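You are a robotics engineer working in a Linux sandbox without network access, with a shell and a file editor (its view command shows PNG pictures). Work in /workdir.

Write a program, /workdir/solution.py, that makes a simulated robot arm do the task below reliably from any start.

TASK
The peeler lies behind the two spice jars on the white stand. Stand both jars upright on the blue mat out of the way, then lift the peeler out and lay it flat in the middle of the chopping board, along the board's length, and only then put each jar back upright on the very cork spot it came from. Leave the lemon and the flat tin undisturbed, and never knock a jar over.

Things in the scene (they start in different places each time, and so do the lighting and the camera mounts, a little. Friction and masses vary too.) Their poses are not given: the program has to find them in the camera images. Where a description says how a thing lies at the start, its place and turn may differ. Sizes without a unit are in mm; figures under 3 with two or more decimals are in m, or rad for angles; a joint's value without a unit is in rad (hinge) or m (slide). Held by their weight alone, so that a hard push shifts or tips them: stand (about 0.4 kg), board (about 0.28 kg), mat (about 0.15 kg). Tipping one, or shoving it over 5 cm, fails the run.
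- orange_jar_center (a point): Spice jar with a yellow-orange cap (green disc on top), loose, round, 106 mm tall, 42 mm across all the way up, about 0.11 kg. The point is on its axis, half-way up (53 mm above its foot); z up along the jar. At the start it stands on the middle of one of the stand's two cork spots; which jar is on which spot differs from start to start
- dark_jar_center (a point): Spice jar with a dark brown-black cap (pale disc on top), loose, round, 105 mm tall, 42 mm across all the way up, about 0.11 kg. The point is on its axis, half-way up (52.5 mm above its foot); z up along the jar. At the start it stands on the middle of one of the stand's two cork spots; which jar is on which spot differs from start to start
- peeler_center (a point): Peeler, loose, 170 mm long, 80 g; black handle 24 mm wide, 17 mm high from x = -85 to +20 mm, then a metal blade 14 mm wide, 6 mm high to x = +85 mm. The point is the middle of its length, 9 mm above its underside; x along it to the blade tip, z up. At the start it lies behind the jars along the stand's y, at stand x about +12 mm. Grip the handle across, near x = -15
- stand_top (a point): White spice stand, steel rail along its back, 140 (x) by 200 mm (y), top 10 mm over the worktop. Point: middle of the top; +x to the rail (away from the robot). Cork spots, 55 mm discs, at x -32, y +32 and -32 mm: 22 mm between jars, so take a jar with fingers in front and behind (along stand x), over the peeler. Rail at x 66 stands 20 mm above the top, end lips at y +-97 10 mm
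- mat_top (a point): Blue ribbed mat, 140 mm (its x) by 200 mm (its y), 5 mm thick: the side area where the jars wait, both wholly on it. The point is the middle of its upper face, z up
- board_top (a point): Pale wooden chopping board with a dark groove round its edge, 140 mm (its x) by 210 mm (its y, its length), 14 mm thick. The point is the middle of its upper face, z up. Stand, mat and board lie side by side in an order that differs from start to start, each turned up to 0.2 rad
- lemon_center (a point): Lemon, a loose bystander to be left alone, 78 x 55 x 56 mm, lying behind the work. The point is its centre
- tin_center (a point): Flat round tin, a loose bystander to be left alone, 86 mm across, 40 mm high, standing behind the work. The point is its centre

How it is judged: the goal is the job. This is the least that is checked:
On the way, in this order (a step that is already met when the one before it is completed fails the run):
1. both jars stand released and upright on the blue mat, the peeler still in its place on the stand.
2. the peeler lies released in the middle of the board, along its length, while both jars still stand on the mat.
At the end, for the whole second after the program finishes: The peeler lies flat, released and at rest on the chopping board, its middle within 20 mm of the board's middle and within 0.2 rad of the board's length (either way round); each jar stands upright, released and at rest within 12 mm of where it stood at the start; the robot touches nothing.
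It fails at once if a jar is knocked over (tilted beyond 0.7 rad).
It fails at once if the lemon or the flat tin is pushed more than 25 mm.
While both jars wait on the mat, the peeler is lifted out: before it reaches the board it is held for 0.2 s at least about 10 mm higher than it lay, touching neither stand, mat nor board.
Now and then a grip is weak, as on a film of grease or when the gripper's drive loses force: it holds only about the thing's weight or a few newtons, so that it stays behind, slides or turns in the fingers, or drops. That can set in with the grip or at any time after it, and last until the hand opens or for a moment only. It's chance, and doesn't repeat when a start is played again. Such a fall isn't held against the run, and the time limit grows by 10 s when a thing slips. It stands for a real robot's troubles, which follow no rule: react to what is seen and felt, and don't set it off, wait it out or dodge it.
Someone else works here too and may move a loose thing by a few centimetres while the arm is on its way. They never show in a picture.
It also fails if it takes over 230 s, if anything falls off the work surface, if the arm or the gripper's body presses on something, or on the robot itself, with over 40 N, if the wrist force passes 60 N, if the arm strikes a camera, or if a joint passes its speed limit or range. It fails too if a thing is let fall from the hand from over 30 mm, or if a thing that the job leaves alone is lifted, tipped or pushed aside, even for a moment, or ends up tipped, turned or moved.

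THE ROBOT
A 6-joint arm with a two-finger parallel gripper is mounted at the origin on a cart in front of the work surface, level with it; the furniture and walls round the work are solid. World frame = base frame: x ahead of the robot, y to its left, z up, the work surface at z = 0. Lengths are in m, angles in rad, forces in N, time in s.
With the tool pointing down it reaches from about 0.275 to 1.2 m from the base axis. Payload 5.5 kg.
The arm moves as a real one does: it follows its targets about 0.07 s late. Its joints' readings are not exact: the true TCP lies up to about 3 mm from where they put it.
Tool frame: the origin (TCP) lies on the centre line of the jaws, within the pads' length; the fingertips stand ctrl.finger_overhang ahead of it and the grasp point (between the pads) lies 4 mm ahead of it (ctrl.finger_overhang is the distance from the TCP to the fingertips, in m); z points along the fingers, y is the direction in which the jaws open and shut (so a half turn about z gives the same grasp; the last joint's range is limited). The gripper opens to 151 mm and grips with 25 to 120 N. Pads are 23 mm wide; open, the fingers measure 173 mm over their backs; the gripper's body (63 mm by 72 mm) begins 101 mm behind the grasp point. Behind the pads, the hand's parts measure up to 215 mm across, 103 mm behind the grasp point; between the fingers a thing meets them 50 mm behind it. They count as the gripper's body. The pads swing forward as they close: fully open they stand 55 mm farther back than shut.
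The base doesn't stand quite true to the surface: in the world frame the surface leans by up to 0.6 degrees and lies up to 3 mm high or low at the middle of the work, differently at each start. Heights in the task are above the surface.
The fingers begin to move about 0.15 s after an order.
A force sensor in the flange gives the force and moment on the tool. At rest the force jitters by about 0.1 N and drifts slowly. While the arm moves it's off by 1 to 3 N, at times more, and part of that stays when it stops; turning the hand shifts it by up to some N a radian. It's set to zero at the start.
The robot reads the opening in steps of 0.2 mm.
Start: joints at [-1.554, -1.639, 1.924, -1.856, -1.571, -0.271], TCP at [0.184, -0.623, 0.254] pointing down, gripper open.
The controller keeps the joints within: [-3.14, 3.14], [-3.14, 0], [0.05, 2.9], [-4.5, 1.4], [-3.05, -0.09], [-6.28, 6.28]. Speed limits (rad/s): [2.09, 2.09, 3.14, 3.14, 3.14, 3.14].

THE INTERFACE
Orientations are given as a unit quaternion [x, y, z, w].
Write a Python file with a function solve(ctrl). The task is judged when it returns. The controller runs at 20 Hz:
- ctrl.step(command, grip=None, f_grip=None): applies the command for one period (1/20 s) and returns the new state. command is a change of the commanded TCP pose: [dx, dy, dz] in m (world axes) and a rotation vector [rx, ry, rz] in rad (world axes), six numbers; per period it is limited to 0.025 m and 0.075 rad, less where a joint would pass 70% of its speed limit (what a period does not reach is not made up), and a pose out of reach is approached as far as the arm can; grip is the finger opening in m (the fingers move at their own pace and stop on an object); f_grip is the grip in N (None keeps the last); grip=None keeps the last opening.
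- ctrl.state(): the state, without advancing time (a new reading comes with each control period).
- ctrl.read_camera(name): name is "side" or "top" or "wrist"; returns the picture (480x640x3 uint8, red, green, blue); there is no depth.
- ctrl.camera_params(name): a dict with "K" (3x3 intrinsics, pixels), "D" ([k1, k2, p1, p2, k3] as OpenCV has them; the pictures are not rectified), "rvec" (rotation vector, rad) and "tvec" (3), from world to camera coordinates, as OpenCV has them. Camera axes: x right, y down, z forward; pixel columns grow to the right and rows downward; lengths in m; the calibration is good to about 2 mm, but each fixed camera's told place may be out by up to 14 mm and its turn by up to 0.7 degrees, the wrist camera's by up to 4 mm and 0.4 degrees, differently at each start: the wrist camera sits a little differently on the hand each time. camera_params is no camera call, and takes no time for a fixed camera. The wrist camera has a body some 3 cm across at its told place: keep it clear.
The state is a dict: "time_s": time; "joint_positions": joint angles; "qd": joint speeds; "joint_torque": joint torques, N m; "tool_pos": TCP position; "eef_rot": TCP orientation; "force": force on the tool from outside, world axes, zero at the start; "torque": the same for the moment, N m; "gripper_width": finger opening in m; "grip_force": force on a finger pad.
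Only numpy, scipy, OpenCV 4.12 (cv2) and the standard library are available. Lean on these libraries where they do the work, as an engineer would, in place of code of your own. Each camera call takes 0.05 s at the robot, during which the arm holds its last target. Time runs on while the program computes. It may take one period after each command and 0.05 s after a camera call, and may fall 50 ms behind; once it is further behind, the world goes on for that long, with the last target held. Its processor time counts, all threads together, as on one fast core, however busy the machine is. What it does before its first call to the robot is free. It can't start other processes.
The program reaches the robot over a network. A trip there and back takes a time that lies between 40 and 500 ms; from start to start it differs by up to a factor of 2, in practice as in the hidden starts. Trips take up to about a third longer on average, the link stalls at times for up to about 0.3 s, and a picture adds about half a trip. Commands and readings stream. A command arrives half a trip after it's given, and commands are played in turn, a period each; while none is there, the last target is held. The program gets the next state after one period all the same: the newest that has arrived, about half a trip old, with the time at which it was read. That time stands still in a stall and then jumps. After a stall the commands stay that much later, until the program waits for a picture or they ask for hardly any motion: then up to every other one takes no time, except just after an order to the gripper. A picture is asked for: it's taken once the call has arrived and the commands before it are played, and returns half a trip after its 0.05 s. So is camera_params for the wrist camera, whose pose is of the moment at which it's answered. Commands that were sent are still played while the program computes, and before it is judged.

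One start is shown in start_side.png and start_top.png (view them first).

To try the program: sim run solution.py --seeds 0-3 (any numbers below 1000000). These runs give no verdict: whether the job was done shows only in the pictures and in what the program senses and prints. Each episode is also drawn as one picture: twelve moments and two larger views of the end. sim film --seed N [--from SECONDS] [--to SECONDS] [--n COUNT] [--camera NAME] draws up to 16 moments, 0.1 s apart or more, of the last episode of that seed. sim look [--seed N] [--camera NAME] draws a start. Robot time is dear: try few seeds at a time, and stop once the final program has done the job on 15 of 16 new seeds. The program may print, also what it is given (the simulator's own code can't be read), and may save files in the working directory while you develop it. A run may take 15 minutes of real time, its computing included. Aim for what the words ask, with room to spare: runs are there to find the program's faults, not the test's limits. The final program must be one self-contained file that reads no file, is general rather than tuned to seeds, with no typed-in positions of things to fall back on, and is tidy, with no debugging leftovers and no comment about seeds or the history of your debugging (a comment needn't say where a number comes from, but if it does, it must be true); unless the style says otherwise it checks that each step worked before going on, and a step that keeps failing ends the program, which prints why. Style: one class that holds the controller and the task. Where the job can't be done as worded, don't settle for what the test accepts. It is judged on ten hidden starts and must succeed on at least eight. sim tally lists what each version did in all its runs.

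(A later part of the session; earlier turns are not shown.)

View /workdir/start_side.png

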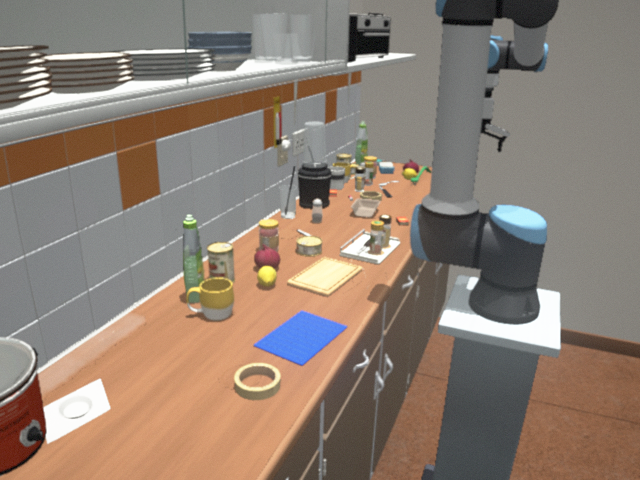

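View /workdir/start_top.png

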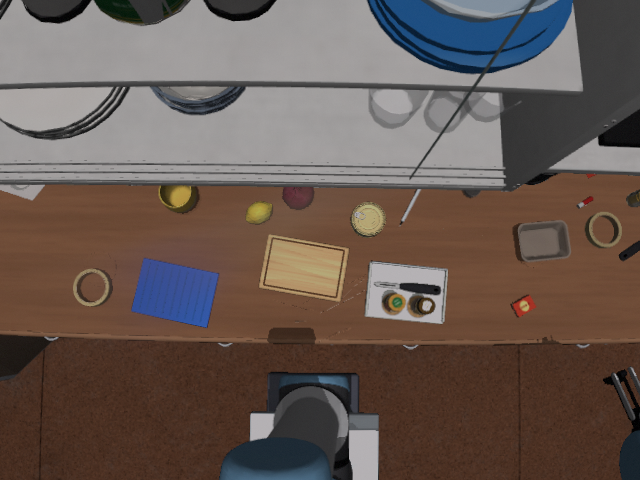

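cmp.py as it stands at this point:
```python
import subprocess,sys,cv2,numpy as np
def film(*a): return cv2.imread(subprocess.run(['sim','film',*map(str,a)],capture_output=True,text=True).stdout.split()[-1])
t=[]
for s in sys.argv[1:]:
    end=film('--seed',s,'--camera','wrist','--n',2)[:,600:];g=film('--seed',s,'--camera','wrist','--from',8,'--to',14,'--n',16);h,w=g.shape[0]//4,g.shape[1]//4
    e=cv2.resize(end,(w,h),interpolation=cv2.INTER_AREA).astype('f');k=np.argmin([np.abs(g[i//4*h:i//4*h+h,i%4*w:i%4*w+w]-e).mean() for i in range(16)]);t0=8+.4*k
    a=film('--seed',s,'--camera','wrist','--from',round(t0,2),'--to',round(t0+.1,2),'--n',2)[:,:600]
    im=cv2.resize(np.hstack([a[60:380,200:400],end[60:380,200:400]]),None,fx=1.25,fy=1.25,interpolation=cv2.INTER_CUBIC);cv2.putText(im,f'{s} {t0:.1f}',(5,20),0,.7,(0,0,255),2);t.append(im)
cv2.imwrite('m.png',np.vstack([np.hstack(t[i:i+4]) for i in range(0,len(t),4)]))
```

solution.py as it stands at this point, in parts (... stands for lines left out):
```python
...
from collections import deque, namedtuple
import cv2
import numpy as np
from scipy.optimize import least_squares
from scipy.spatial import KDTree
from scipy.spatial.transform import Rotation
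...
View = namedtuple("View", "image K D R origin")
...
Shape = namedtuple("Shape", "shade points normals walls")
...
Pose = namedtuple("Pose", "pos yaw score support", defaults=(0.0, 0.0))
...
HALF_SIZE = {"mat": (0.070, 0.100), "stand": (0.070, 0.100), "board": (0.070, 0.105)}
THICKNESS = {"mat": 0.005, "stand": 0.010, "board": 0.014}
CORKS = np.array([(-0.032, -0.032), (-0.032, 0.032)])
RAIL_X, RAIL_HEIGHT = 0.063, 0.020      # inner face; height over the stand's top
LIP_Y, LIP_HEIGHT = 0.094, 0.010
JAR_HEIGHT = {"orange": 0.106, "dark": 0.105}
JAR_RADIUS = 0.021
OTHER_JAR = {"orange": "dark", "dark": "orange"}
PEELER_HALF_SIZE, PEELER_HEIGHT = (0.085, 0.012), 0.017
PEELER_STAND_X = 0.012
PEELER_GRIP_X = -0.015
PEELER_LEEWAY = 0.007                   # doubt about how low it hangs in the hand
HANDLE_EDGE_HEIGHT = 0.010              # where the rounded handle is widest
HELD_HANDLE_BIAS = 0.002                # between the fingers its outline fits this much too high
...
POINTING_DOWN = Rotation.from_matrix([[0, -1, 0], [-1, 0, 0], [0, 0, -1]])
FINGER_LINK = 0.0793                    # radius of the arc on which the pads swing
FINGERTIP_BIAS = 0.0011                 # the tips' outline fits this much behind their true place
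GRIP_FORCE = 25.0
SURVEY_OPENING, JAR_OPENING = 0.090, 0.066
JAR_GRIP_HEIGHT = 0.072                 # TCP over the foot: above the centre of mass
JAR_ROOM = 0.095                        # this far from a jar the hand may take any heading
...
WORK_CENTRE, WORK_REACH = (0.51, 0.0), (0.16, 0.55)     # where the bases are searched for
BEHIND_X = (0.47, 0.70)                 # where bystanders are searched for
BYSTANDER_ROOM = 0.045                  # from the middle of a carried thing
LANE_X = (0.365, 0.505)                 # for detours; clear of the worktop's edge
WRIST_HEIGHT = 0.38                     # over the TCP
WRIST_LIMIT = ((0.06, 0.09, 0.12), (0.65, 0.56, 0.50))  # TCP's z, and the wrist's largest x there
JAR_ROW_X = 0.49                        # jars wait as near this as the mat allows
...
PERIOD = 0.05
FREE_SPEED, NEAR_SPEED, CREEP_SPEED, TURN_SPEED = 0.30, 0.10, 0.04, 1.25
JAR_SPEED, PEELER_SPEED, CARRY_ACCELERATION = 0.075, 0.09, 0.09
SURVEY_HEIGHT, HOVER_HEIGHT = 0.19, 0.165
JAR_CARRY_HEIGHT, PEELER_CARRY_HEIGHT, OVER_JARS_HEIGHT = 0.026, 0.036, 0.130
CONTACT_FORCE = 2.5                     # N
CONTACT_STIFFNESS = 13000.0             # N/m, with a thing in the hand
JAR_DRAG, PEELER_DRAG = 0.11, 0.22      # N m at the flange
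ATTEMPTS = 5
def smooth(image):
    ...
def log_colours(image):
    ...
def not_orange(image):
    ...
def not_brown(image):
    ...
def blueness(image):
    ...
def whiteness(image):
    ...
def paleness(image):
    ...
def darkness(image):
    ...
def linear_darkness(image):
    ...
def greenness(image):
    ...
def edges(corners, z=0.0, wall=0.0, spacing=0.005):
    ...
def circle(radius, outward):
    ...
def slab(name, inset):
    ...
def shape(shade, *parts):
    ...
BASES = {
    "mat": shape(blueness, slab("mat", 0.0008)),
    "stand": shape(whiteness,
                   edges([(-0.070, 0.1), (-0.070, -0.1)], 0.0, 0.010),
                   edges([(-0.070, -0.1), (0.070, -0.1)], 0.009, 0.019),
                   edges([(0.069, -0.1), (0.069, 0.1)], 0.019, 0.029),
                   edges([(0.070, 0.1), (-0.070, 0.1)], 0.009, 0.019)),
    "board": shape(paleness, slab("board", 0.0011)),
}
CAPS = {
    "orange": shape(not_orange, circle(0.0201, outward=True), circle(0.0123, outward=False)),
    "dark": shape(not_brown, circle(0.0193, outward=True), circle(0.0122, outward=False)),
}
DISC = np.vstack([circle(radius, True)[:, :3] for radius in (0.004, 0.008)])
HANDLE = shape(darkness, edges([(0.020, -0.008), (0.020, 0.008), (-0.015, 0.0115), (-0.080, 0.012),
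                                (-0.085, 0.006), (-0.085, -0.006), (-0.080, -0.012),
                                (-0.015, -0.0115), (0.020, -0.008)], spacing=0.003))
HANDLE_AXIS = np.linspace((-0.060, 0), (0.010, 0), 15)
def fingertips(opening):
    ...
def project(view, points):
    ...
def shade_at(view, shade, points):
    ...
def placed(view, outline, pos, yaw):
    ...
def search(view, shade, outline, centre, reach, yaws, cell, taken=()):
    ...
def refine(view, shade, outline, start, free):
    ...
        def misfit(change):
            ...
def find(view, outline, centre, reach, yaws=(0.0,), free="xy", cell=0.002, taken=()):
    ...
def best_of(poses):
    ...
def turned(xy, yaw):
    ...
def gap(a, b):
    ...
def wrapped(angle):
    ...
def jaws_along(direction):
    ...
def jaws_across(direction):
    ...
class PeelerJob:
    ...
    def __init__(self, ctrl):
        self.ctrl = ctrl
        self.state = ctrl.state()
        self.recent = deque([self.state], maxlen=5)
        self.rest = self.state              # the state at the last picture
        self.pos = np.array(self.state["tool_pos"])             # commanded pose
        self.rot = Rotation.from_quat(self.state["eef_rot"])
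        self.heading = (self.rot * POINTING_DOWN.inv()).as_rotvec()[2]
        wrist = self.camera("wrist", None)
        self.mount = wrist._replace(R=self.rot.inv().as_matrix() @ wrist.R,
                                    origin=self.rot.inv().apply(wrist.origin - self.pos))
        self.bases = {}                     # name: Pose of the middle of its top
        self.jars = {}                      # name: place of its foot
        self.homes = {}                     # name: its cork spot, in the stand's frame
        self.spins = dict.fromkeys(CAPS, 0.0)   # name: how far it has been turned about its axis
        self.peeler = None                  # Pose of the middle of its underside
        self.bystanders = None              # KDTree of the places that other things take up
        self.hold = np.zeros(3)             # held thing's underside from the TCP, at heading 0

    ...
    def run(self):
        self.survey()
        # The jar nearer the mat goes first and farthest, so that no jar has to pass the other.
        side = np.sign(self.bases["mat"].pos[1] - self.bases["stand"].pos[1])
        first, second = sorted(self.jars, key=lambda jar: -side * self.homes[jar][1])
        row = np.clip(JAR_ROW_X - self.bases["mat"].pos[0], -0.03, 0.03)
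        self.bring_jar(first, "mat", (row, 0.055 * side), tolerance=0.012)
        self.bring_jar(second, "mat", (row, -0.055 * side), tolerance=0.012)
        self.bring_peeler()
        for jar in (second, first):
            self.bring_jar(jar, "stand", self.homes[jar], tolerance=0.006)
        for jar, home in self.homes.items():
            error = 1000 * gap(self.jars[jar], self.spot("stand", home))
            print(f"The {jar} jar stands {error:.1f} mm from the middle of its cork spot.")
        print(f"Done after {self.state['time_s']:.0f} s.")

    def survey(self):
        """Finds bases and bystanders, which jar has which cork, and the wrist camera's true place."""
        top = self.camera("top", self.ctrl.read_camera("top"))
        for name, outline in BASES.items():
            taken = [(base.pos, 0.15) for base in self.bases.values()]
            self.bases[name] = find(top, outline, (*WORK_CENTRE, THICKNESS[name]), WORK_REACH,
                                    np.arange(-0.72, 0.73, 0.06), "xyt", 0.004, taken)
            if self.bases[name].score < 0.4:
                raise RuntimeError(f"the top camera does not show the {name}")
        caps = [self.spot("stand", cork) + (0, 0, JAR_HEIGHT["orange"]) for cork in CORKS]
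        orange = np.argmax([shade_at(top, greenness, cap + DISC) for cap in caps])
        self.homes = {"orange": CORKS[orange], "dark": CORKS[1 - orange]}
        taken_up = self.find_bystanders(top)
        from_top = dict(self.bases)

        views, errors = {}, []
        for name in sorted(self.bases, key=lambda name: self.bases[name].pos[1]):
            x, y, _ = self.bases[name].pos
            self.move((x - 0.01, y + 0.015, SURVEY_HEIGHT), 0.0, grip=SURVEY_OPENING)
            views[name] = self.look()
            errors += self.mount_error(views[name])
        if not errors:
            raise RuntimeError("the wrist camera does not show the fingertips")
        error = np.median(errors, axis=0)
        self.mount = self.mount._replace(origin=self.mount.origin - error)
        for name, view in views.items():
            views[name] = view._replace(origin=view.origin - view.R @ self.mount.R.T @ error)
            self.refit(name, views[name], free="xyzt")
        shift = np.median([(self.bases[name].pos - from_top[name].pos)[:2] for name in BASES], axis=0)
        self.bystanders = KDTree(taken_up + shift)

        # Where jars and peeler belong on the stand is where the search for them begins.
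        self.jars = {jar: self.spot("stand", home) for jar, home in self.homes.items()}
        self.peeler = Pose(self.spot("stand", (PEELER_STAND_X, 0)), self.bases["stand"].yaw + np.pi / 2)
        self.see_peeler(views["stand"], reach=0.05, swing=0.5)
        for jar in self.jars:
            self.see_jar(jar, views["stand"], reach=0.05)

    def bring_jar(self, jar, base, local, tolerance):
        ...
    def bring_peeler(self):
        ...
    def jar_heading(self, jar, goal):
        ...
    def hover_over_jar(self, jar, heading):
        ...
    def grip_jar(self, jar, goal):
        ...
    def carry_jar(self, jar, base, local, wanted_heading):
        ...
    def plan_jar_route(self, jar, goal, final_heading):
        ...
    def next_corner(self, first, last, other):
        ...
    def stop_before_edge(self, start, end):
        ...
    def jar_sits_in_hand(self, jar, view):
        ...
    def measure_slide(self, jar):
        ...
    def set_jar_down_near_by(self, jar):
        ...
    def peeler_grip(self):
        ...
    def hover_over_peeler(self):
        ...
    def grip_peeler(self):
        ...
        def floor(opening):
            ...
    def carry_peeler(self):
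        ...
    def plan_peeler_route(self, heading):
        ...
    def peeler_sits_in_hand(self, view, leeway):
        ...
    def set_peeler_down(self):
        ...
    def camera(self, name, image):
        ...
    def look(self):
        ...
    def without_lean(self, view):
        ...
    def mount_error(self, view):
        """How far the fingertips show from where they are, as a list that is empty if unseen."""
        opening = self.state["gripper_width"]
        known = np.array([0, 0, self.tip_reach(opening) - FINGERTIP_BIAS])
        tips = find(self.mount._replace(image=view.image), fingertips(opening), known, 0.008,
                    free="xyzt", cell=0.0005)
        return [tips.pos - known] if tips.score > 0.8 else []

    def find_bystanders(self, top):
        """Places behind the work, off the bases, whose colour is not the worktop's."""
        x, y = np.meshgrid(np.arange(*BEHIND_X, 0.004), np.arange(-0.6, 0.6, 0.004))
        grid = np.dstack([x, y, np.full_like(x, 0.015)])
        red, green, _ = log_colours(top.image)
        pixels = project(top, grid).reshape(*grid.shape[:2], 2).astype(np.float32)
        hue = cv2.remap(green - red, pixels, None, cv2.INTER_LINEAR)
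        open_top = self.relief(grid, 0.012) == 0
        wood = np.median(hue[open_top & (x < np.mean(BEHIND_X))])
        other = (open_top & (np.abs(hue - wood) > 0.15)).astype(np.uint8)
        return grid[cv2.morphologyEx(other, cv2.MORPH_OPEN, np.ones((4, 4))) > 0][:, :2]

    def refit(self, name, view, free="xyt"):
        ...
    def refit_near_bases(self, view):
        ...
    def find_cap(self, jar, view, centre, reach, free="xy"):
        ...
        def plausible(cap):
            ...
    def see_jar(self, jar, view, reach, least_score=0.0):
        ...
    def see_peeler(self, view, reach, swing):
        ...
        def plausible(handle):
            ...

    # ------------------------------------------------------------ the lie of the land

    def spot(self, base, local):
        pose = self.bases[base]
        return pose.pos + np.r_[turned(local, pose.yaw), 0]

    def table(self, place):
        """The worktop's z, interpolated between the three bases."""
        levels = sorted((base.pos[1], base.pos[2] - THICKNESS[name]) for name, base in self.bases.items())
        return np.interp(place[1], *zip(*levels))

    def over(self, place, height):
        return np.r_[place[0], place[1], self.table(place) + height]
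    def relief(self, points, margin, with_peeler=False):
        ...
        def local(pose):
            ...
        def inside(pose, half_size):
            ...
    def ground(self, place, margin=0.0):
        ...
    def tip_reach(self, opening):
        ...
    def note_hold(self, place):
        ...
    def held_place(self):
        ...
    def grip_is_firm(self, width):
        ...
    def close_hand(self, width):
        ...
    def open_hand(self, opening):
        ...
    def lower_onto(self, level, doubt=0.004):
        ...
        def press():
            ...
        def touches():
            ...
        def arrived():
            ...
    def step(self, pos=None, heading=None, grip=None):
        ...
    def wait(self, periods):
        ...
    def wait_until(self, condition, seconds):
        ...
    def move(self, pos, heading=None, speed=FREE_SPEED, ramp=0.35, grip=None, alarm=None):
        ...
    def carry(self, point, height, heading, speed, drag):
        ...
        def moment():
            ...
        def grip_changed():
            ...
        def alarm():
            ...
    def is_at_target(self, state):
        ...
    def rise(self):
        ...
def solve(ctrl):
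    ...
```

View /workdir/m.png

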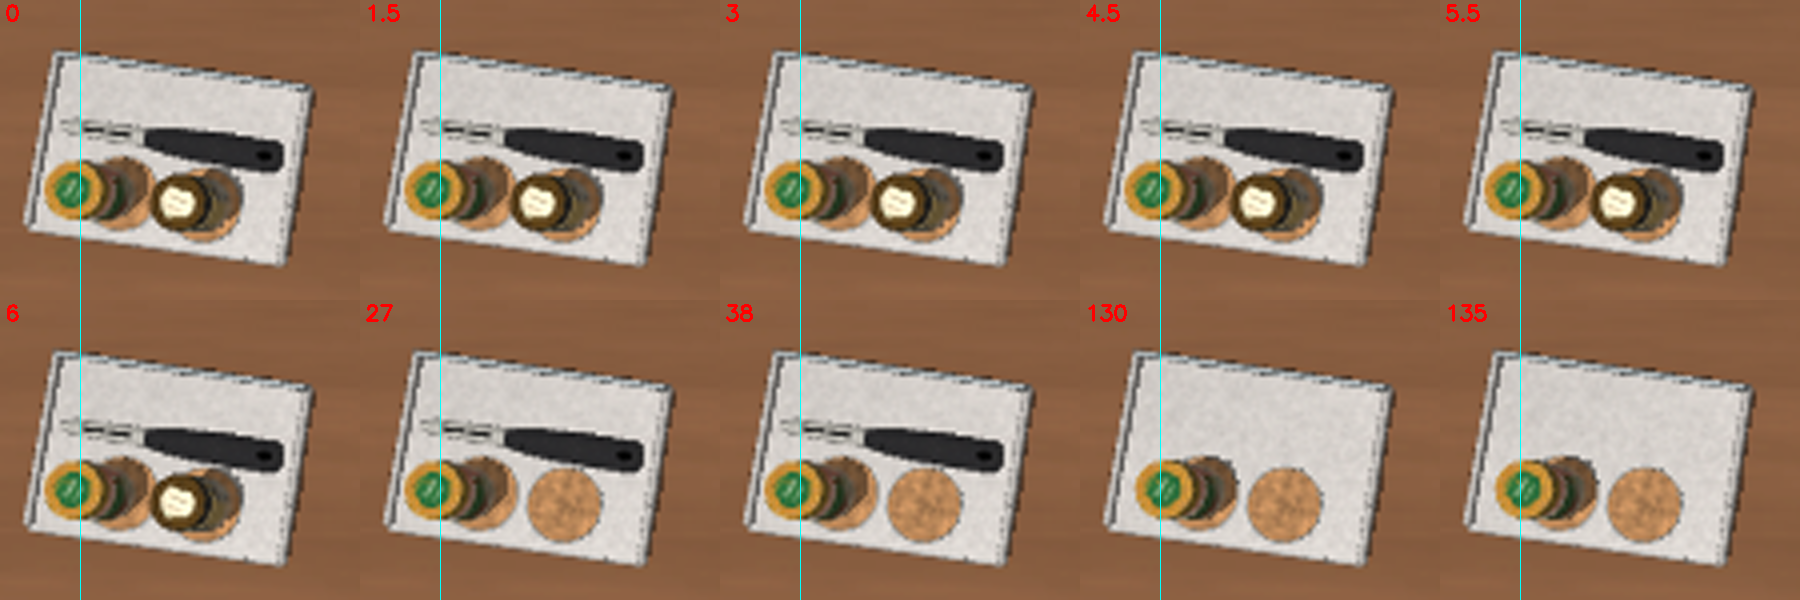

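```bash
cd /workdir && mkdir -p s && rm -f s/* && (cat solution.py; cat <<'E'

import pickle
class Dev(PeelerJob):
    def camera(s,n,im):
        v=super().camera(n,im)
        if n=='top': s.top=v
        return v
    def look(s):
        s.last=super().look();return s.last
def solve(ctrl):
    j=Dev(ctrl);j.survey();st=j.bases['stand']
    loc={k:turned((p-st.pos)[:2],-st.yaw) for k,p in j.jars.items()}
    print({k:((loc[k]-j.homes[k])*1e3).round(1).tolist() for k in loc}, 'peeler',(turned((j.peeler.pos-st.pos)[:2],-st.yaw)*1e3).round(1),round(float(np.cos(j.peeler.yaw-st.yaw)),2))
    pickle.dump((j.top._asdict(),loc,j.homes),open(f"s/{abs(hash(st.pos.tobytes()))%100000}.pkl",'wb'))
E
) > devs.py && sim run devs.py --seeds 400-415 | grep -E "^seed.*ran|orange|rror"; sim run devs.py --seeds 603 | grep -E "orange|rror"
```

```text
seed 400: ran (9.67 s, 0.87 s of it while the program computed)
    {'orange': [-1.7, -0.7], 'dark': [-1.9, 2.0]} peeler [11.4 -4.6] -0.03
seed 401: ran (9.82 s, 0.84 s of it while the program computed)
    {'orange': [-1.2, 0.3], 'dark': [-1.4, 0.1]} peeler [11.6 -5.1] 0.01
seed 402: ran (8.96 s, 0.83 s of it while the program computed)
    {'orange': [1.2, 1.5], 'dark': [-1.8, 1.9]} peeler [10.9  3.9] 0.03
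seed 403: ran (9.9 s, 0.81 s of it while the program computed)
    {'orange': [0.5, 8.1], 'dark': [2.5, 0.3]} peeler [13.6 -0.1] -0.02
seed 404: ran (10.63 s, 0.78 s of it while the program computed)
    {'orange': [0.1, -1.8], 'dark': [-1.4, -0.3]} peeler [11.7 -2.5] -0.05
seed 405: ran (10.05 s, 0.83 s of it while the program computed)
    {'orange': [-6.1, -8.6], 'dark': [-0.9, -0.5]} peeler [12.8  3.9] 0.02
seed 406: ran (9.67 s, 0.84 s of it while the program computed)
    {'orange': [-1.5, 7.3], 'dark': [2.5, -1.2]} peeler [12.1  3. ] 0.01
seed 407: ran (9.23 s, 0.82 s of it while the program computed)
    {'orange': [2.1, 0.3], 'dark': [0.6, -1.5]} peeler [12.7 -0.8] -0.04
seed 408: ran (9.55 s, 0.82 s of it while the program computed)
    {'orange': [-1.1, 1.0], 'dark': [1.6, 1.7]} peeler [11.2 -5. ] 0.04
seed 409: ran (9.75 s, 0.84 s of it while the program computed)
    {'orange': [0.7, -0.2], 'dark': [-0.8, 1.0]} peeler [11.3  2.7] 0.03
seed 410: ran (10.42 s, 0.85 s of it while the program computed)
    {'orange': [-0.7, -1.8], 'dark': [0.1, 1.1]} peeler [11.8 -1.5] -0.03
seed 411: ran (9.11 s, 0.82 s of it while the program computed)
    {'orange': [0.5, -1.6], 'dark': [-2.3, 0.8]} peeler [12.1 -0.2] 0.04
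seed 412: ran (9.65 s, 0.77 s of it while the program computed)
    {'orange': [1.9, 0.4], 'dark': [0.1, 1.6]} peeler [13.  -5.6] 0.04
seed 413: ran (9.37 s, 0.84 s of it while the program computed)
    {'orange': [-0.9, 2.5], 'dark': [-0.3, -2.1]} peeler [12.6 -3.9] 0.01
seed 414: ran (9.43 s, 0.82 s of it while the program computed)
    {'orange': [0.5, 0.1], 'dark': [1.2, 0.2]} peeler [13.5 -6.3] -0.02
seed 415: ran (9.56 s, 0.86 s of it while the program computed)
    {'orange': [1.7, -0.7], 'dark': [-1.6, 0.2]} peeler [13.3 -1.9] -0.04
    {'orange': [-0.5, 9.0], 'dark': [1.4, -1.3]} peeler [11.9 -0.8] 0.02
```

```bash
cd /workdir && cat > t13.py <<'E'
import glob,pickle,time
from solution import *
np.set_printoptions(precision=1,suppress=True)
E=[]
for f in sorted(glob.glob('s/*.pkl')):
    top,loc,homes=pickle.load(open(f,'rb'));top=View(**top);bases={}
    for name, outline in BASES.items():
        bases[name]=find(top, outline, (*WORK_CENTRE, THICKNESS[name]), WORK_REACH,np.arange(-0.72, 0.73, 0.06), "xyt", 0.004, [(b.pos, 0.15) for b in bases.values()])
    st=bases['stand'];row=[]
    for jar in loc:
        mid=st.pos+np.r_[turned(CORKS.mean(0),st.yaw),JAR_HEIGHT[jar]]
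        c=st.pos+np.r_[turned(homes[jar],st.yaw),JAR_HEIGHT[jar]]
        t=time.time();sh=CAPS[jar].shade(top.image)
        a=search(top,sh,CAPS[jar],c,0.02,(0.,),0.001);b=refine(top,sh,CAPS[jar],a,'xy');t=time.time()-t
        w=search(top,sh,CAPS[jar],mid,(0.025,0.055),(0.,),0.001)
        e=[(turned((p.pos-st.pos)[:2],-st.yaw)-loc[jar])*1e3 for p in (a,b,w)];E.append(e)
        row+=[jar,e[0],round(float(a.score),2),e[1],round(b.score,2),e[2],'|']
    print(round(st.pos[1],2),*row,round(t,3))
E=np.array(E);print(E.mean(0),E.std(0),np.linalg.norm(E,axis=2).max(0))
E
python3 t13.py
```

```text
-0.36 orange [ 0.4 -0.1] 0.71 [0.1 0. ] 0.97 [-0.6  0.7] | dark [-0.1  2. ] 0.68 [-0.1  1.7] 0.97 [-0.2  2. ] | 0.016
0.34 orange [-1.4 -1.2] 0.71 [-0.9 -1.1] 0.94 [-1.5 -1.1] | dark [-1.1 -1.8] 0.69 [-1.1 -2. ] 1.0 [-1.  -1.8] | 0.016
0.02 orange [-2.  -0.2] 0.75 [-1.6 -0.3] 0.96 [-1.7 -0.2] | dark [-1.9 -0.7] 0.74 [-1.4 -0.8] 0.94 [-1.3 -0.9] | 0.016
0.37 orange [-0.5 -1.1] 0.68 [-0.9 -1.1] 0.99 [-0.  62.9] | dark [-1.1 -3.2] 0.68 [-1.  -1.6] 0.95 [-0.7 -3.2] | 0.013
0.37 orange [ 0.4 -2.1] 0.71 [-0.1 -2.3] 0.96 [ 0.3 -2.1] | dark [-0.4 -1.3] 0.61 [-0.1 -0.9] 0.94 [-0.4 -1.3] | 0.016
0.38 orange [ 0.3 -1.3] 0.7 [ 0.  -1.3] 1.0 [-0.3 -1.4] | dark [ 0.4 -1.1] 0.64 [ 0.2 -0.9] 0.95 [-0.  -1.1] | 0.015
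0.23 orange [-0.3  0.1] 0.73 [-0.6  0.1] 0.93 [-0.9 -0. ] | dark [-0.9 -1.7] 0.71 [-0.4 -1.2] 0.99 [-0.3 -1.5] | 0.015
-0.01 orange [-0.2 -1.6] 0.73 [-0.2 -1. ] 0.95 [-0.3 -1.5] | dark [-0.1 -0.8] 0.66 [-0.5 -1. ] 0.94 [-1.  -0.8] | 0.016
-0.34 orange [-0.7  1.9] 0.71 [-0.5  1.7] 0.97 [-0.5  1.5] | dark [-0.   2.4] 0.72 [-0.3  2.7] 1.0 [-0.1  2.8] | 0.016
0.36 orange [-1.7 -2.3] 0.72 [-1.5 -1.6] 0.95 [-1.2 -2.2] | dark [-1.3 -2.2] 0.7 [-1.5 -2.1] 0.95 [-1.8 -2.2] | 0.013
0.02 orange [ 1.1 -0.5] 0.73 [ 0.8 -0.3] 0.8 [ 0.8 -0.5] | dark [ 0.9 -0.7] 0.74 [ 0.8 -0.5] 0.95 [ 0.2 -0.6] | 0.016
-0.17 orange [-0.6 -1. ] 0.73 [-0.8 -0.7] 0.95 [-0.8 -0.8] | dark [-0.9 -0. ] 0.7 [-0.9 -0.3] 0.99 [-0.8 -0.3] | 0.017
-0.25 orange [-2.   1.7] 0.74 [-1.6  1.9] 0.97 [-1.9  1.6] | dark [-1.6  2.6] 0.7 [-1.7  2. ] 1.0 [-1.6  2.6] | 0.016
0.35 orange [-0.3 -3. ] 0.72 [-0.2 -3.1] 0.95 [-0.4 -2.8] | dark [-0.9 -2.6] 0.61 [-0.3 -2.8] 0.99 [-0.8 -2.9] | 0.015
0.33 orange [ 0.2 -1.5] 0.73 [ 0.3 -1.8] 1.0 [ 0.6 -1.3] | dark [ 0.2 -1.6] 0.65 [ 0.3 -1.6] 0.99 [ 0.7 -1.8] | 0.016
-0.09 orange [ 0.3 -0.1] 0.75 [-0.2  0.1] 0.94 [0.6 0.4] | dark [0.4 1.2] 0.73 [0.2 1.1] 0.99 [0.1 0.6] | 0.012
0.3 orange [-0.7  0.3] 0.72 [-0.5 -0.3] 1.0 [-0.8  0.1] | dark [-0.3  0.1] 0.62 [-0.6  0.3] 0.93 [-0.2  0.4] | 0.017
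[[-0.5 -0.6]
 [-0.5 -0.6]
 [-0.5  1.3]] [[ 0.8  1.5]
 [ 0.7  1.4]
 [ 0.7 10.8]] [ 3.4  3.1 62.9]
```

```bash
cd /workdir && cat > t14.py <<'E'
import glob,pickle
from solution import *
np.set_printoptions(precision=2,suppress=True)
for f in sorted(glob.glob('s/*.pkl')):
    top,loc,homes=pickle.load(open(f,'rb'));top=View(**top);bases={}
    for name, outline in BASES.items():
        bases[name]=find(top, outline, (*WORK_CENTRE, THICKNESS[name]), WORK_REACH,np.arange(-0.72, 0.73, 0.06), "xyt", 0.004, [(b.pos, 0.15) for b in bases.values()])
    st=bases['stand']
    cs=[st.pos+np.r_[turned(homes[j],st.yaw),.106] for j in ('orange','dark')]
    g=lambda p:shade_at(top,greenness,p+DISC)
    o=[find(top,CAPS['orange'],c,.02,cell=.001) for c in cs];d=[find(top,CAPS['dark'],c,.02,cell=.001) for c in cs]
    print('off',round(1e3*gap(loc['orange'],homes['orange'])),'nominal',np.array([g(c) for c in cs]),'right',np.array([g(o[0].pos),g(d[1].pos)]),'wrong',np.array([g(o[1].pos),g(d[0].pos)]),'scores',np.array([o[0].score,d[1].score,o[1].score,d[0].score]))
E
python3 t14.py
```

```text
off 2 nominal [0.43 0.03] right [0.44 0.03] wrong [0.03 0.44] scores [0.97 0.97 1.   0.89]
off 2 nominal [0.43 0.05] right [0.44 0.05] wrong [0.05 0.44] scores [0.94 1.   0.99 0.86]
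off 3 nominal [ 0.44 -0.  ] right [ 0.47 -0.  ] wrong [-0.    0.46] scores [0.96 0.94 0.9  0.76]
off 1 nominal [ 0.46 -0.01] right [ 0.46 -0.01] wrong [-0.01  0.46] scores [0.99 0.96 1.   0.88]
off 8 nominal [ 0.4  -0.01] right [ 0.42 -0.01] wrong [-0.01  0.42] scores [0.96 0.94 0.94 0.88]
off 1 nominal [0.32 0.02] right [0.32 0.02] wrong [0.02 0.32] scores [1.   0.95 1.   0.85]
off 11 nominal [0.34 0.01] right [0.45 0.01] wrong [0.01 0.46] scores [0.93 0.99 1.   0.85]
off 2 nominal [0.39 0.04] right [0.4  0.04] wrong [0.04 0.39] scores [0.95 0.94 0.94 0.86]
off 7 nominal [0.4  0.01] right [0.45 0.01] wrong [0.01 0.44] scores [0.97 1.   1.   0.81]
off 2 nominal [0.43 0.04] right [0.45 0.04] wrong [0.04 0.44] scores [0.95 0.96 1.   0.93]
off 2 nominal [ 0.44 -0.01] right [ 0.46 -0.01] wrong [-0.    0.46] scores [0.8  0.96 0.81 0.71]
off 2 nominal [0.45 0.  ] right [ 0.46 -0.  ] wrong [-0.    0.46] scores [0.95 0.97 0.93 0.91]
off 2 nominal [0.44 0.01] right [0.45 0.01] wrong [0.01 0.44] scores [0.97 1.   0.99 0.95]
off 9 nominal [0.33 0.03] right [0.35 0.04] wrong [0.04 0.35] scores [0.95 0.99 0.88 0.96]
off 2 nominal [ 0.44 -0.01] right [ 0.45 -0.01] wrong [-0.01  0.45] scores [1.   0.99 0.97 0.99]
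off 1 nominal [0.45 0.04] right [0.45 0.04] wrong [0.04 0.45] scores [0.94 0.99 0.94 0.84]
off 2 nominal [0.36 0.03] right [0.37 0.03] wrong [0.03 0.37] scores [1.   0.93 0.95 0.88]
```

```bash
cd /workdir && cp solution.py v23.py && python3 - <<'E'
s=open('solution.py').read()
def rep(a,b):
    global s
    assert s.count(a)==1,a
    s=s.replace(a,b)
rep('''        caps = [self.spot("stand", cork) + (0, 0, JAR_HEIGHT["orange"]) for cork in CORKS]
        orange = np.argmax([shade_at(top, greenness, cap + DISC) for cap in caps])
        self.homes = {"orange": CORKS[orange], "dark": CORKS[1 - orange]}
''','''        self.homes = self.find_homes(top)
''')
rep('''        for jar in self.jars:
            self.see_jar(jar, views["stand"], reach=0.05)
''','''        for jar, home in self.homes.items():
            self.see_jar(jar, views["stand"], reach=0.05)
            # The wrist camera is the finer one, but by now someone may have moved the jar.
            if gap(self.jars[jar], self.spot("stand", home)) < 0.006:
                self.homes[jar] = self.on_base("stand", self.jars[jar])
''')
rep('''    def find_bystanders(self, top):
''','''    def find_homes(self, top):
        """Where on the stand each jar starts, which need not be the very middle of its cork."""
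        # From this far the two caps have the same outline; the green disc tells them apart.
        caps = [find(top, CAPS["orange"], self.spot("stand", cork) + (0, 0, JAR_HEIGHT["orange"]), 0.022,
                     cell=0.001) for cork in CORKS]
        if min(cap.score for cap in caps) < 0.5:
            raise RuntimeError("the top camera does not show a jar on each cork spot")
        dark, orange = sorted(caps, key=lambda cap: shade_at(top, greenness, cap.pos + DISC))
        return {"orange": self.on_base("stand", orange.pos), "dark": self.on_base("stand", dark.pos)}

    def find_bystanders(self, top):
''')
rep('''    def table(self, place):
''','''    def on_base(self, base, place):
        """The reverse of spot()."""
        pose = self.bases[base]
        return turned((place - pose.pos)[:2], -pose.yaw)

    def table(self, place):
''')
rep("# name: its cork spot, in the stand's frame","# name: where it started, in the stand's frame")
rep('mm from the middle of its cork spot.','mm from where it started.')
rep("which jar has which cork, and the wrist camera's true place","where the jars start, and the wrist camera's true place")
open('solution.py','w').write(s)
E
awk 'length>112' solution.py; grep -n "JAR_ROOM\b" solution.py | wc -l; sim run solution.py --seeds 405; sim run solution.py --seeds 603; sim tally | tail -2
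```

```text
8
seed 405: ran (139.23 s, 4.35 s of it while the program computed)
  peaks (forces smoothed over 0.04 s; joint_speed as a share of its limit): {'wrist_N': 13.67, 'joint_speed': 0.55}
  printed:
    The peeler lies 1.7 mm and 0.00 rad off the board's middle.
    The orange jar stands 1.1 mm from where it started.
    The dark jar stands 1.1 mm from where it started.
    Done after 138 s.
seed 405 drawn, picture: /workdir/pics/film_109_405.png
1 run
seed 603: ran (156.85 s, 4.62 s of it while the program computed)
  peaks (forces smoothed over 0.04 s; joint_speed as a share of its limit): {'wrist_N': 10.13, 'joint_speed': 0.39}
  printed:
    The peeler lies 0.7 mm and 0.00 rad off the board's middle.
    The orange jar stands 2.0 mm from where it started.
    The dark jar stands 0.7 mm from where it started.
    Done after 155 s.
seed 603 drawn, picture: /workdir/pics/film_110_603.png
1 run
version 24, devs.py: 17 runs, on seeds 400-415,603; peak wrist force 6 N, highest fall 0 mm, largest shift of a thing to be left alone 0 mm
version 25, solution.py as it stands: 2 runs, on seeds 405,603; peak wrist force 14 N, highest fall 0 mm, largest shift of a thing to be left alone 2 mm
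```

```bash
cd /workdir && sim run solution.py --seeds 700-707 | grep -v drawn; sim tally | tail -1
```

```text
seed 700: ran (120.23 s, 3.94 s of it while the program computed)
  peaks (forces smoothed over 0.04 s; joint_speed as a share of its limit): {'wrist_N': 10.35, 'joint_speed': 0.46}; upsets: ['mat was moved 31 mm at 3.9 s']
  printed:
    The peeler lies 0.4 mm and 0.00 rad off the board's middle.
    The orange jar stands 1.0 mm from where it started.
    The dark jar stands 1.1 mm from where it started.
    Done after 119 s.
seed 701: ran (122.12 s, 3.66 s of it while the program computed)
  peaks (forces smoothed over 0.04 s; joint_speed as a share of its limit): {'wrist_N': 11.85, 'joint_speed': 0.51}; upsets: ['mat was moved 23 mm at 4.4 s']
  printed:
    The peeler lies 1.0 mm and 0.00 rad off the board's middle.
    The orange jar stands 1.2 mm from where it started.
    The dark jar stands 2.9 mm from where it started.
    Done after 120 s.
seed 702: ran (146.97 s, 3.85 s of it while the program computed)
  peaks (forces smoothed over 0.04 s; joint_speed as a share of its limit): {'wrist_N': 12.4, 'joint_speed': 0.54}
  printed:
    The peeler lies 0.8 mm and 0.01 rad off the board's middle.
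    The orange jar stands 1.3 mm from where it started.
    The dark jar stands 1.5 mm from where it started.
    Done after 145 s.
seed 703: ran (111.46 s, 3.85 s of it while the program computed)
  peaks (forces smoothed over 0.04 s; joint_speed as a share of its limit): {'wrist_N': 12.01, 'joint_speed': 0.53}
  printed:
    The peeler lies 1.0 mm and 0.00 rad off the board's middle.
    The orange jar stands 1.4 mm from where it started.
    The dark jar stands 3.1 mm from where it started.
    Done after 110 s.
seed 704: ran (127.49 s, 4.01 s of it while the program computed)
  peaks (forces smoothed over 0.04 s; joint_speed as a share of its limit): {'wrist_N': 10.0, 'joint_speed': 0.39}; upsets: ['mat was moved 15 mm at 2.7 s']
  printed:
    The peeler lies 0.9 mm and 0.00 rad off the board's middle.
    The orange jar stands 2.6 mm from where it started.
    The dark jar stands 1.9 mm from where it started.
    Done after 126 s.
seed 705: ran (158.33 s, 4.58 s of it while the program computed)
  peaks (forces smoothed over 0.04 s; joint_speed as a share of its limit): {'wrist_N': 13.9, 'joint_speed': 0.39}; upsets: ['mat was moved 32 mm at 2.5 s']
  printed:
    The peeler lies 1.8 mm and 0.01 rad off the board's middle.
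    The orange jar stands 3.0 mm from where it started.
    The dark jar stands 1.8 mm from where it started.
    Done after 157 s.
seed 706: ran (153.87 s, 4.88 s of it while the program computed)
  peaks (forces smoothed over 0.04 s; joint_speed as a share of its limit): {'wrist_N': 15.66, 'joint_speed': 0.39}
  printed:
    The peeler lies 0.7 mm and 0.00 rad off the board's middle.
    The orange jar stands 0.4 mm from where it started.
    The dark jar stands 0.9 mm from where it started.
    Done after 152 s.
seed 707: ran (136.57 s, 4.22 s of it while the program computed)
  peaks (forces smoothed over 0.04 s; joint_speed as a share of its limit): {'wrist_N': 13.5, 'joint_speed': 0.48}
  printed:
    The peeler lies 1.0 mm and 0.00 rad off the board's middle.
    The orange jar stands 1.5 mm from where it started.
    The dark jar stands 1.6 mm from where it started.
    Done after 135 s.
8 run
version 25, solution.py as it stands: 10 runs, on seeds 405,603,700-707; peak wrist force 16 N, highest fall 0 mm, largest shift of a thing to be left alone 3 mm
```

```bash
cd /workdir && sim run solution.py --seeds 708-715 | grep -v drawn; sim tally | tail -1
cat > t15.py <<'E'
import subprocess,cv2,numpy as np
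t=[]
for s in range(700,716):
    im=cv2.imread(subprocess.run(['sim','film','--seed',str(s),'--camera','top','--n','2'],capture_output=True,text=True).stdout.split()[-1])
    a,b=im[165:315,90:560],im[165:315,690:1160];d=np.hstack([a,b]);cv2.putText(d,str(s),(5,140),0,.7,(0,0,255),2);t.append(d)
cv2.imwrite('m.png',np.vstack([np.hstack(t[i:i+2]) for i in range(0,16,2)]))
E
python3 t15.py
```

View /workdir/m.png

```text
seed 708: ran (121.26 s, 3.88 s of it while the program computed)
  peaks (forces smoothed over 0.04 s; joint_speed as a share of its limit): {'wrist_N': 10.28, 'joint_speed': 0.56}
  printed:
    The peeler lies 0.9 mm and 0.00 rad off the board's middle.
    The orange jar stands 1.8 mm from where it started.
    The dark jar stands 0.4 mm from where it started.
    Done after 120 s.
seed 709: ran (117.52 s, 4.37 s of it while the program computed)
  peaks (forces smoothed over 0.04 s; joint_speed as a share of its limit): {'wrist_N': 14.79, 'joint_speed': 0.56}; upsets: ['mat was moved 29 mm at 4.2 s']
  printed:
    The peeler lies 0.6 mm and 0.01 rad off the board's middle.
    The orange jar stands 0.9 mm from where it started.
    The dark jar stands 2.8 mm from where it started.
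    Done after 116 s.
seed 710: ran (131.74 s, 4.26 s of it while the program computed)
  peaks (forces smoothed over 0.04 s; joint_speed as a share of its limit): {'wrist_N': 10.19, 'joint_speed': 0.38}
  printed:
    The peeler lies 1.4 mm and 0.01 rad off the board's middle.
    The orange jar stands 1.1 mm from where it started.
    The dark jar stands 1.3 mm from where it started.
    Done after 130 s.
seed 711: ran (154.03 s, 4.5 s of it while the program computed)
  peaks (forces smoothed over 0.04 s; joint_speed as a share of its limit): {'wrist_N': 10.27, 'joint_speed': 0.39}; upsets: ['mat was moved 17 mm at 2.4 s']
  printed:
    The peeler lies 1.8 mm and 0.00 rad off the board's middle.
    The orange jar stands 1.7 mm from where it started.
    The dark jar stands 0.7 mm from where it started.
    Done after 152 s.
seed 712: ran (145.37 s, 4.58 s of it while the program computed)
  peaks (forces smoothed over 0.04 s; joint_speed as a share of its limit): {'wrist_N': 12.04, 'joint_speed': 0.39}; upsets: ['mat was moved 18 mm at 3.1 s']
  printed:
    The peeler lies 2.0 mm and 0.01 rad off the board's middle.
    The orange jar stands 2.1 mm from where it started.
    The dark jar stands 0.7 mm from where it started.
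    Done after 144 s.
seed 713: ran (111.29 s, 4.08 s of it while the program computed)
  peaks (forces smoothed over 0.04 s; joint_speed as a share of its limit): {'wrist_N': 13.38, 'joint_speed': 0.53}; upsets: ['mat was moved 25 mm at 6.6 s']
  printed:
    The peeler lies 0.3 mm and 0.00 rad off the board's middle.
    The orange jar stands 0.9 mm from where it started.
    The dark jar stands 1.4 mm from where it started.
    Done after 110 s.
seed 714: ran (132.32 s, 3.81 s of it while the program computed)
  peaks (forces smoothed over 0.04 s; joint_speed as a share of its limit): {'wrist_N': 11.0, 'joint_speed': 0.56}
  printed:
    The peeler lies 0.7 mm and 0.00 rad off the board's middle.
    The orange jar stands 1.9 mm from where it started.
    The dark jar stands 0.3 mm from where it started.
    Done after 131 s.
seed 715: ran (121.76 s, 4.23 s of it while the program computed)
  peaks (forces smoothed over 0.04 s; joint_speed as a share of its limit): {'wrist_N': 12.52, 'joint_speed': 0.54}; upsets: ['mat was moved 33 mm at 4.4 s']
  printed:
    The peeler lies 0.3 mm and 0.00 rad off the board's middle.
    The orange jar stands 1.0 mm from where it started.
    The dark jar stands 0.9 mm from where it started.
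    Done after 120 s.
8 run
version 25, solution.py as it stands: 18 runs, on seeds 405,603,700-715; peak wrist force 16 N, highest fall 0 mm, largest shift of a thing to be left alone 3 mm
```

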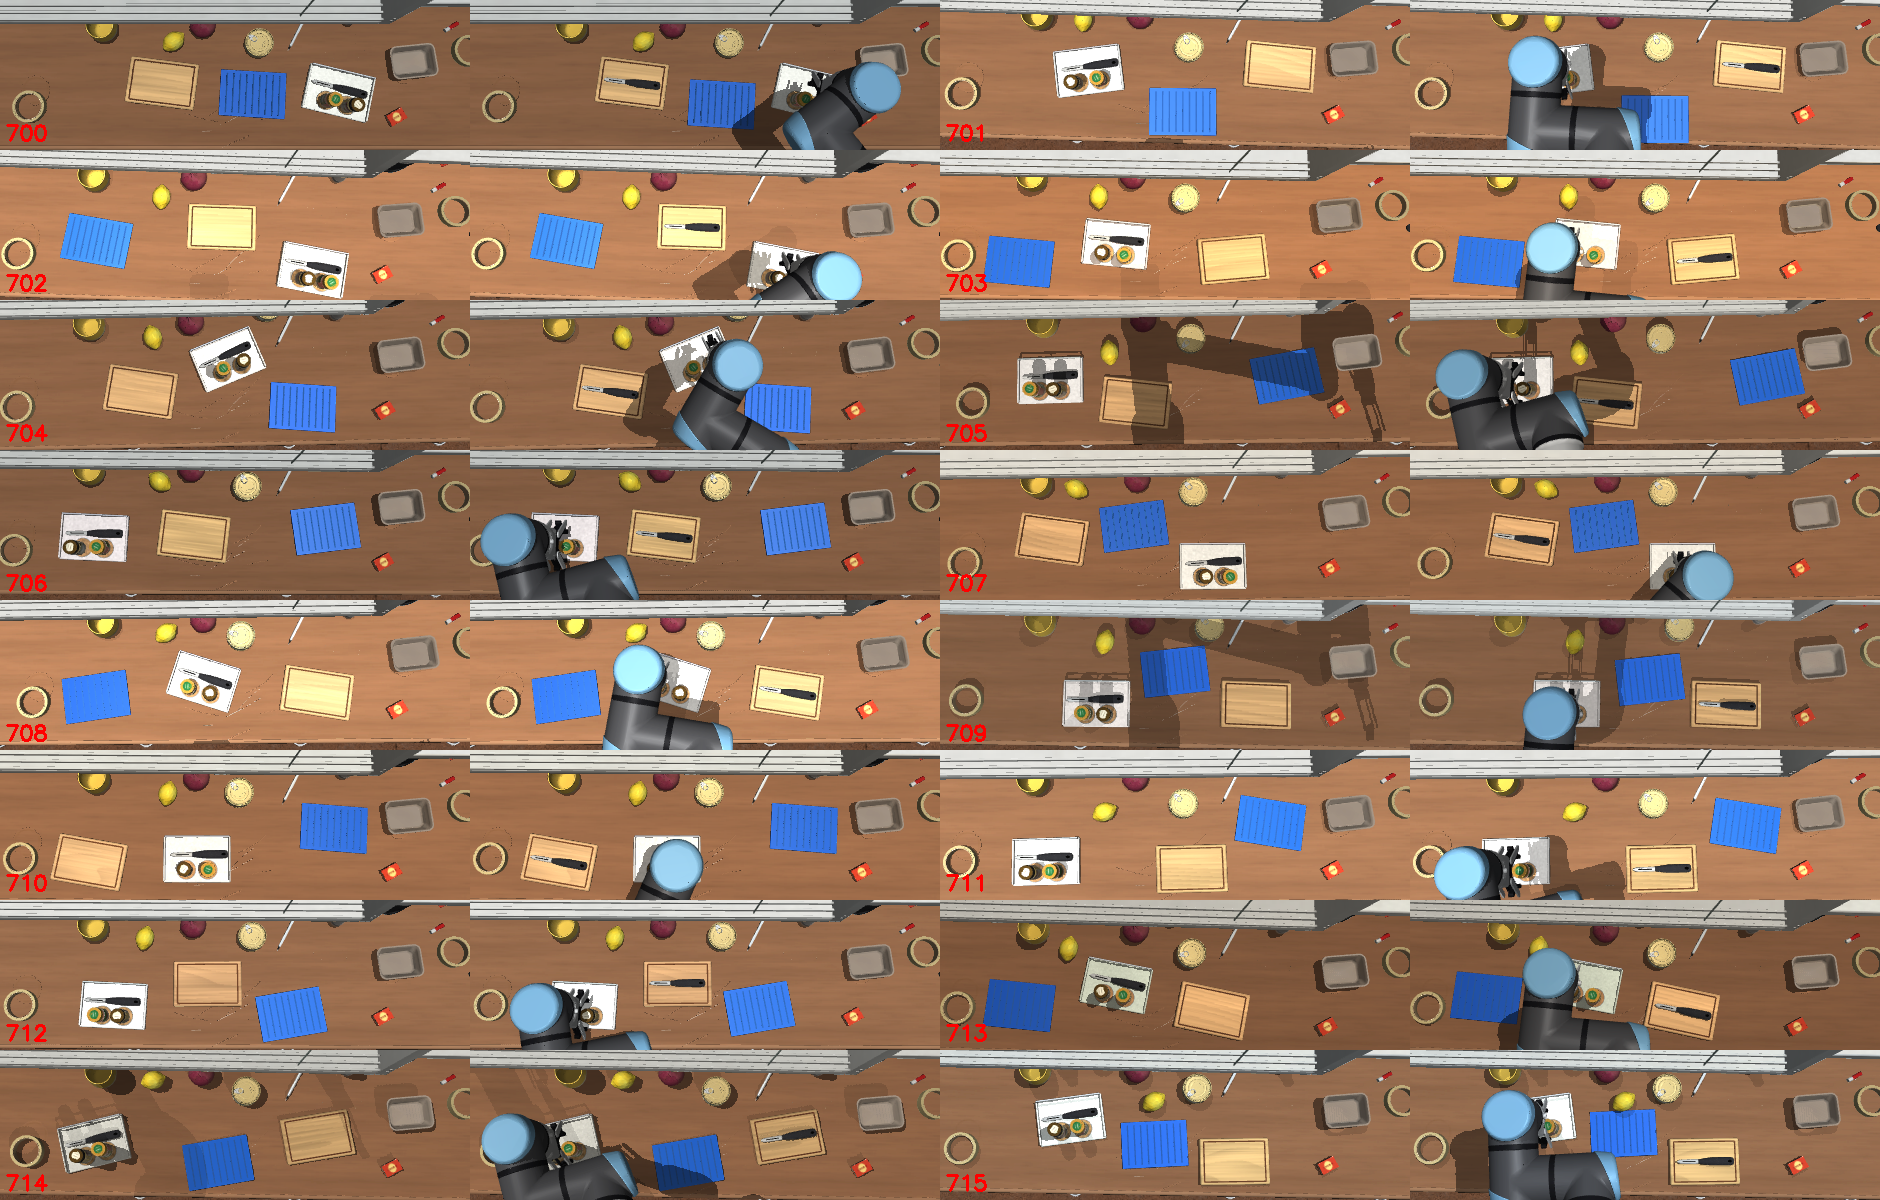

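```bash
cd /workdir && sed -i 's/range(0,len(t),4)\]))/range(0,len(t),4)]))/' cmp.py && python3 cmp.py $(seq 700 715); python3 -m pyflakes solution.py 2>/dev/null; grep -niE "seed|debug|open\(|pickle" solution.py; md5sum solution.py
```

View /workdir/m.png

```text
dbb61457d37f8588305a4f637aced343  solution.py
```

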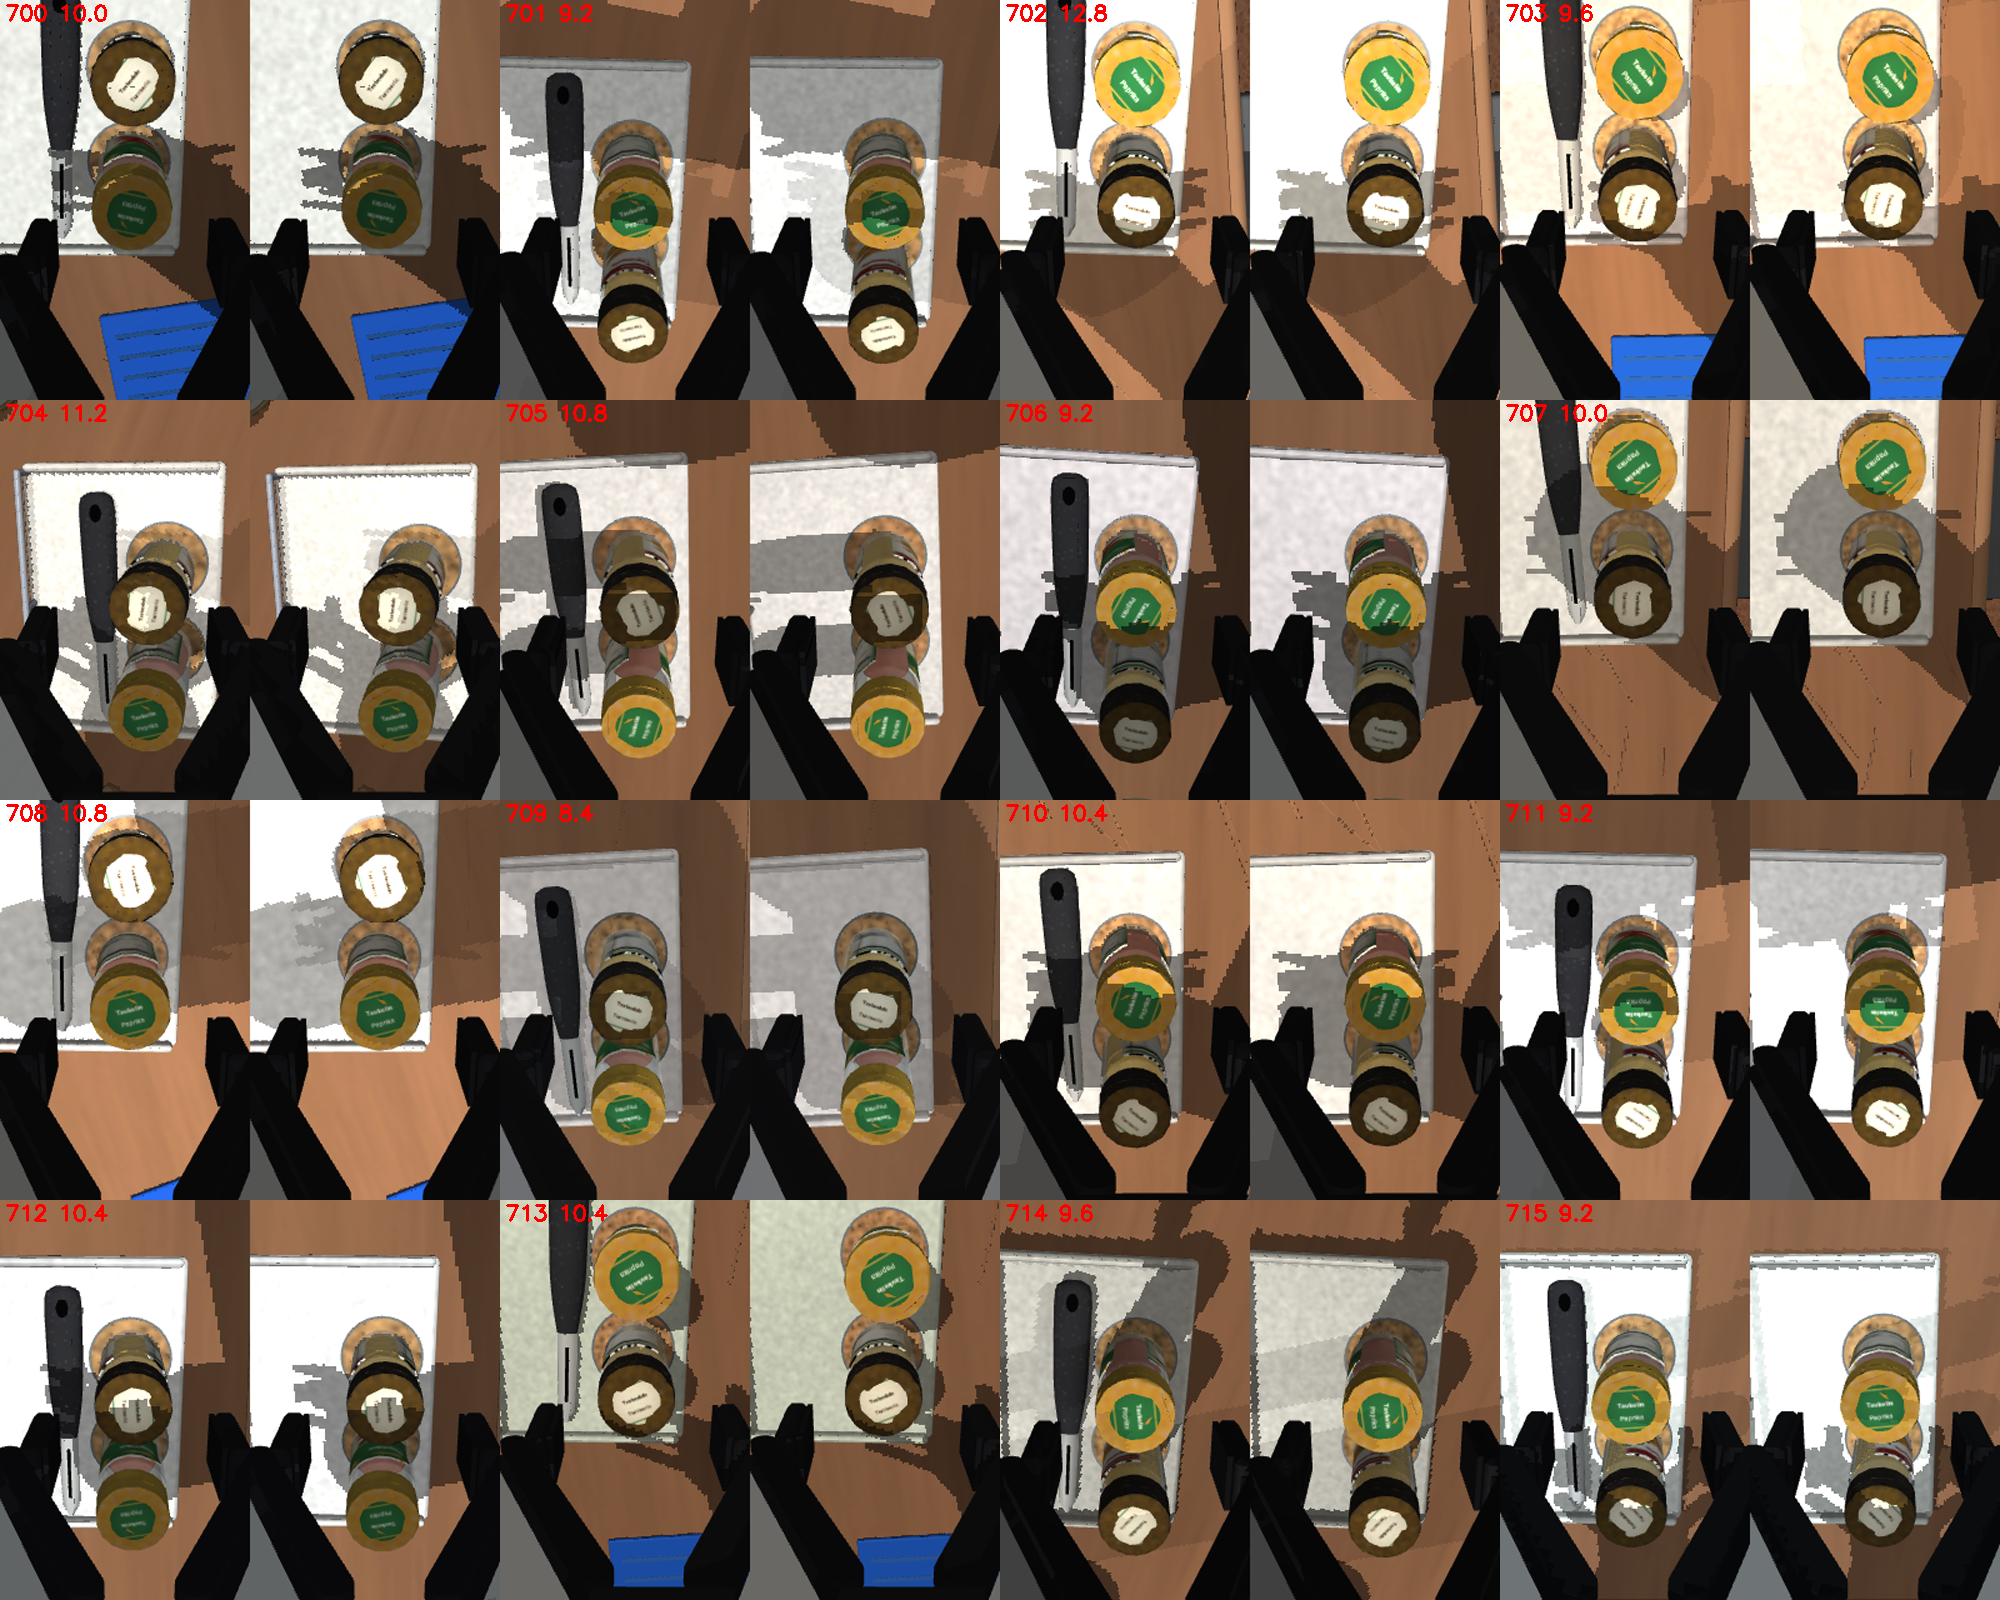

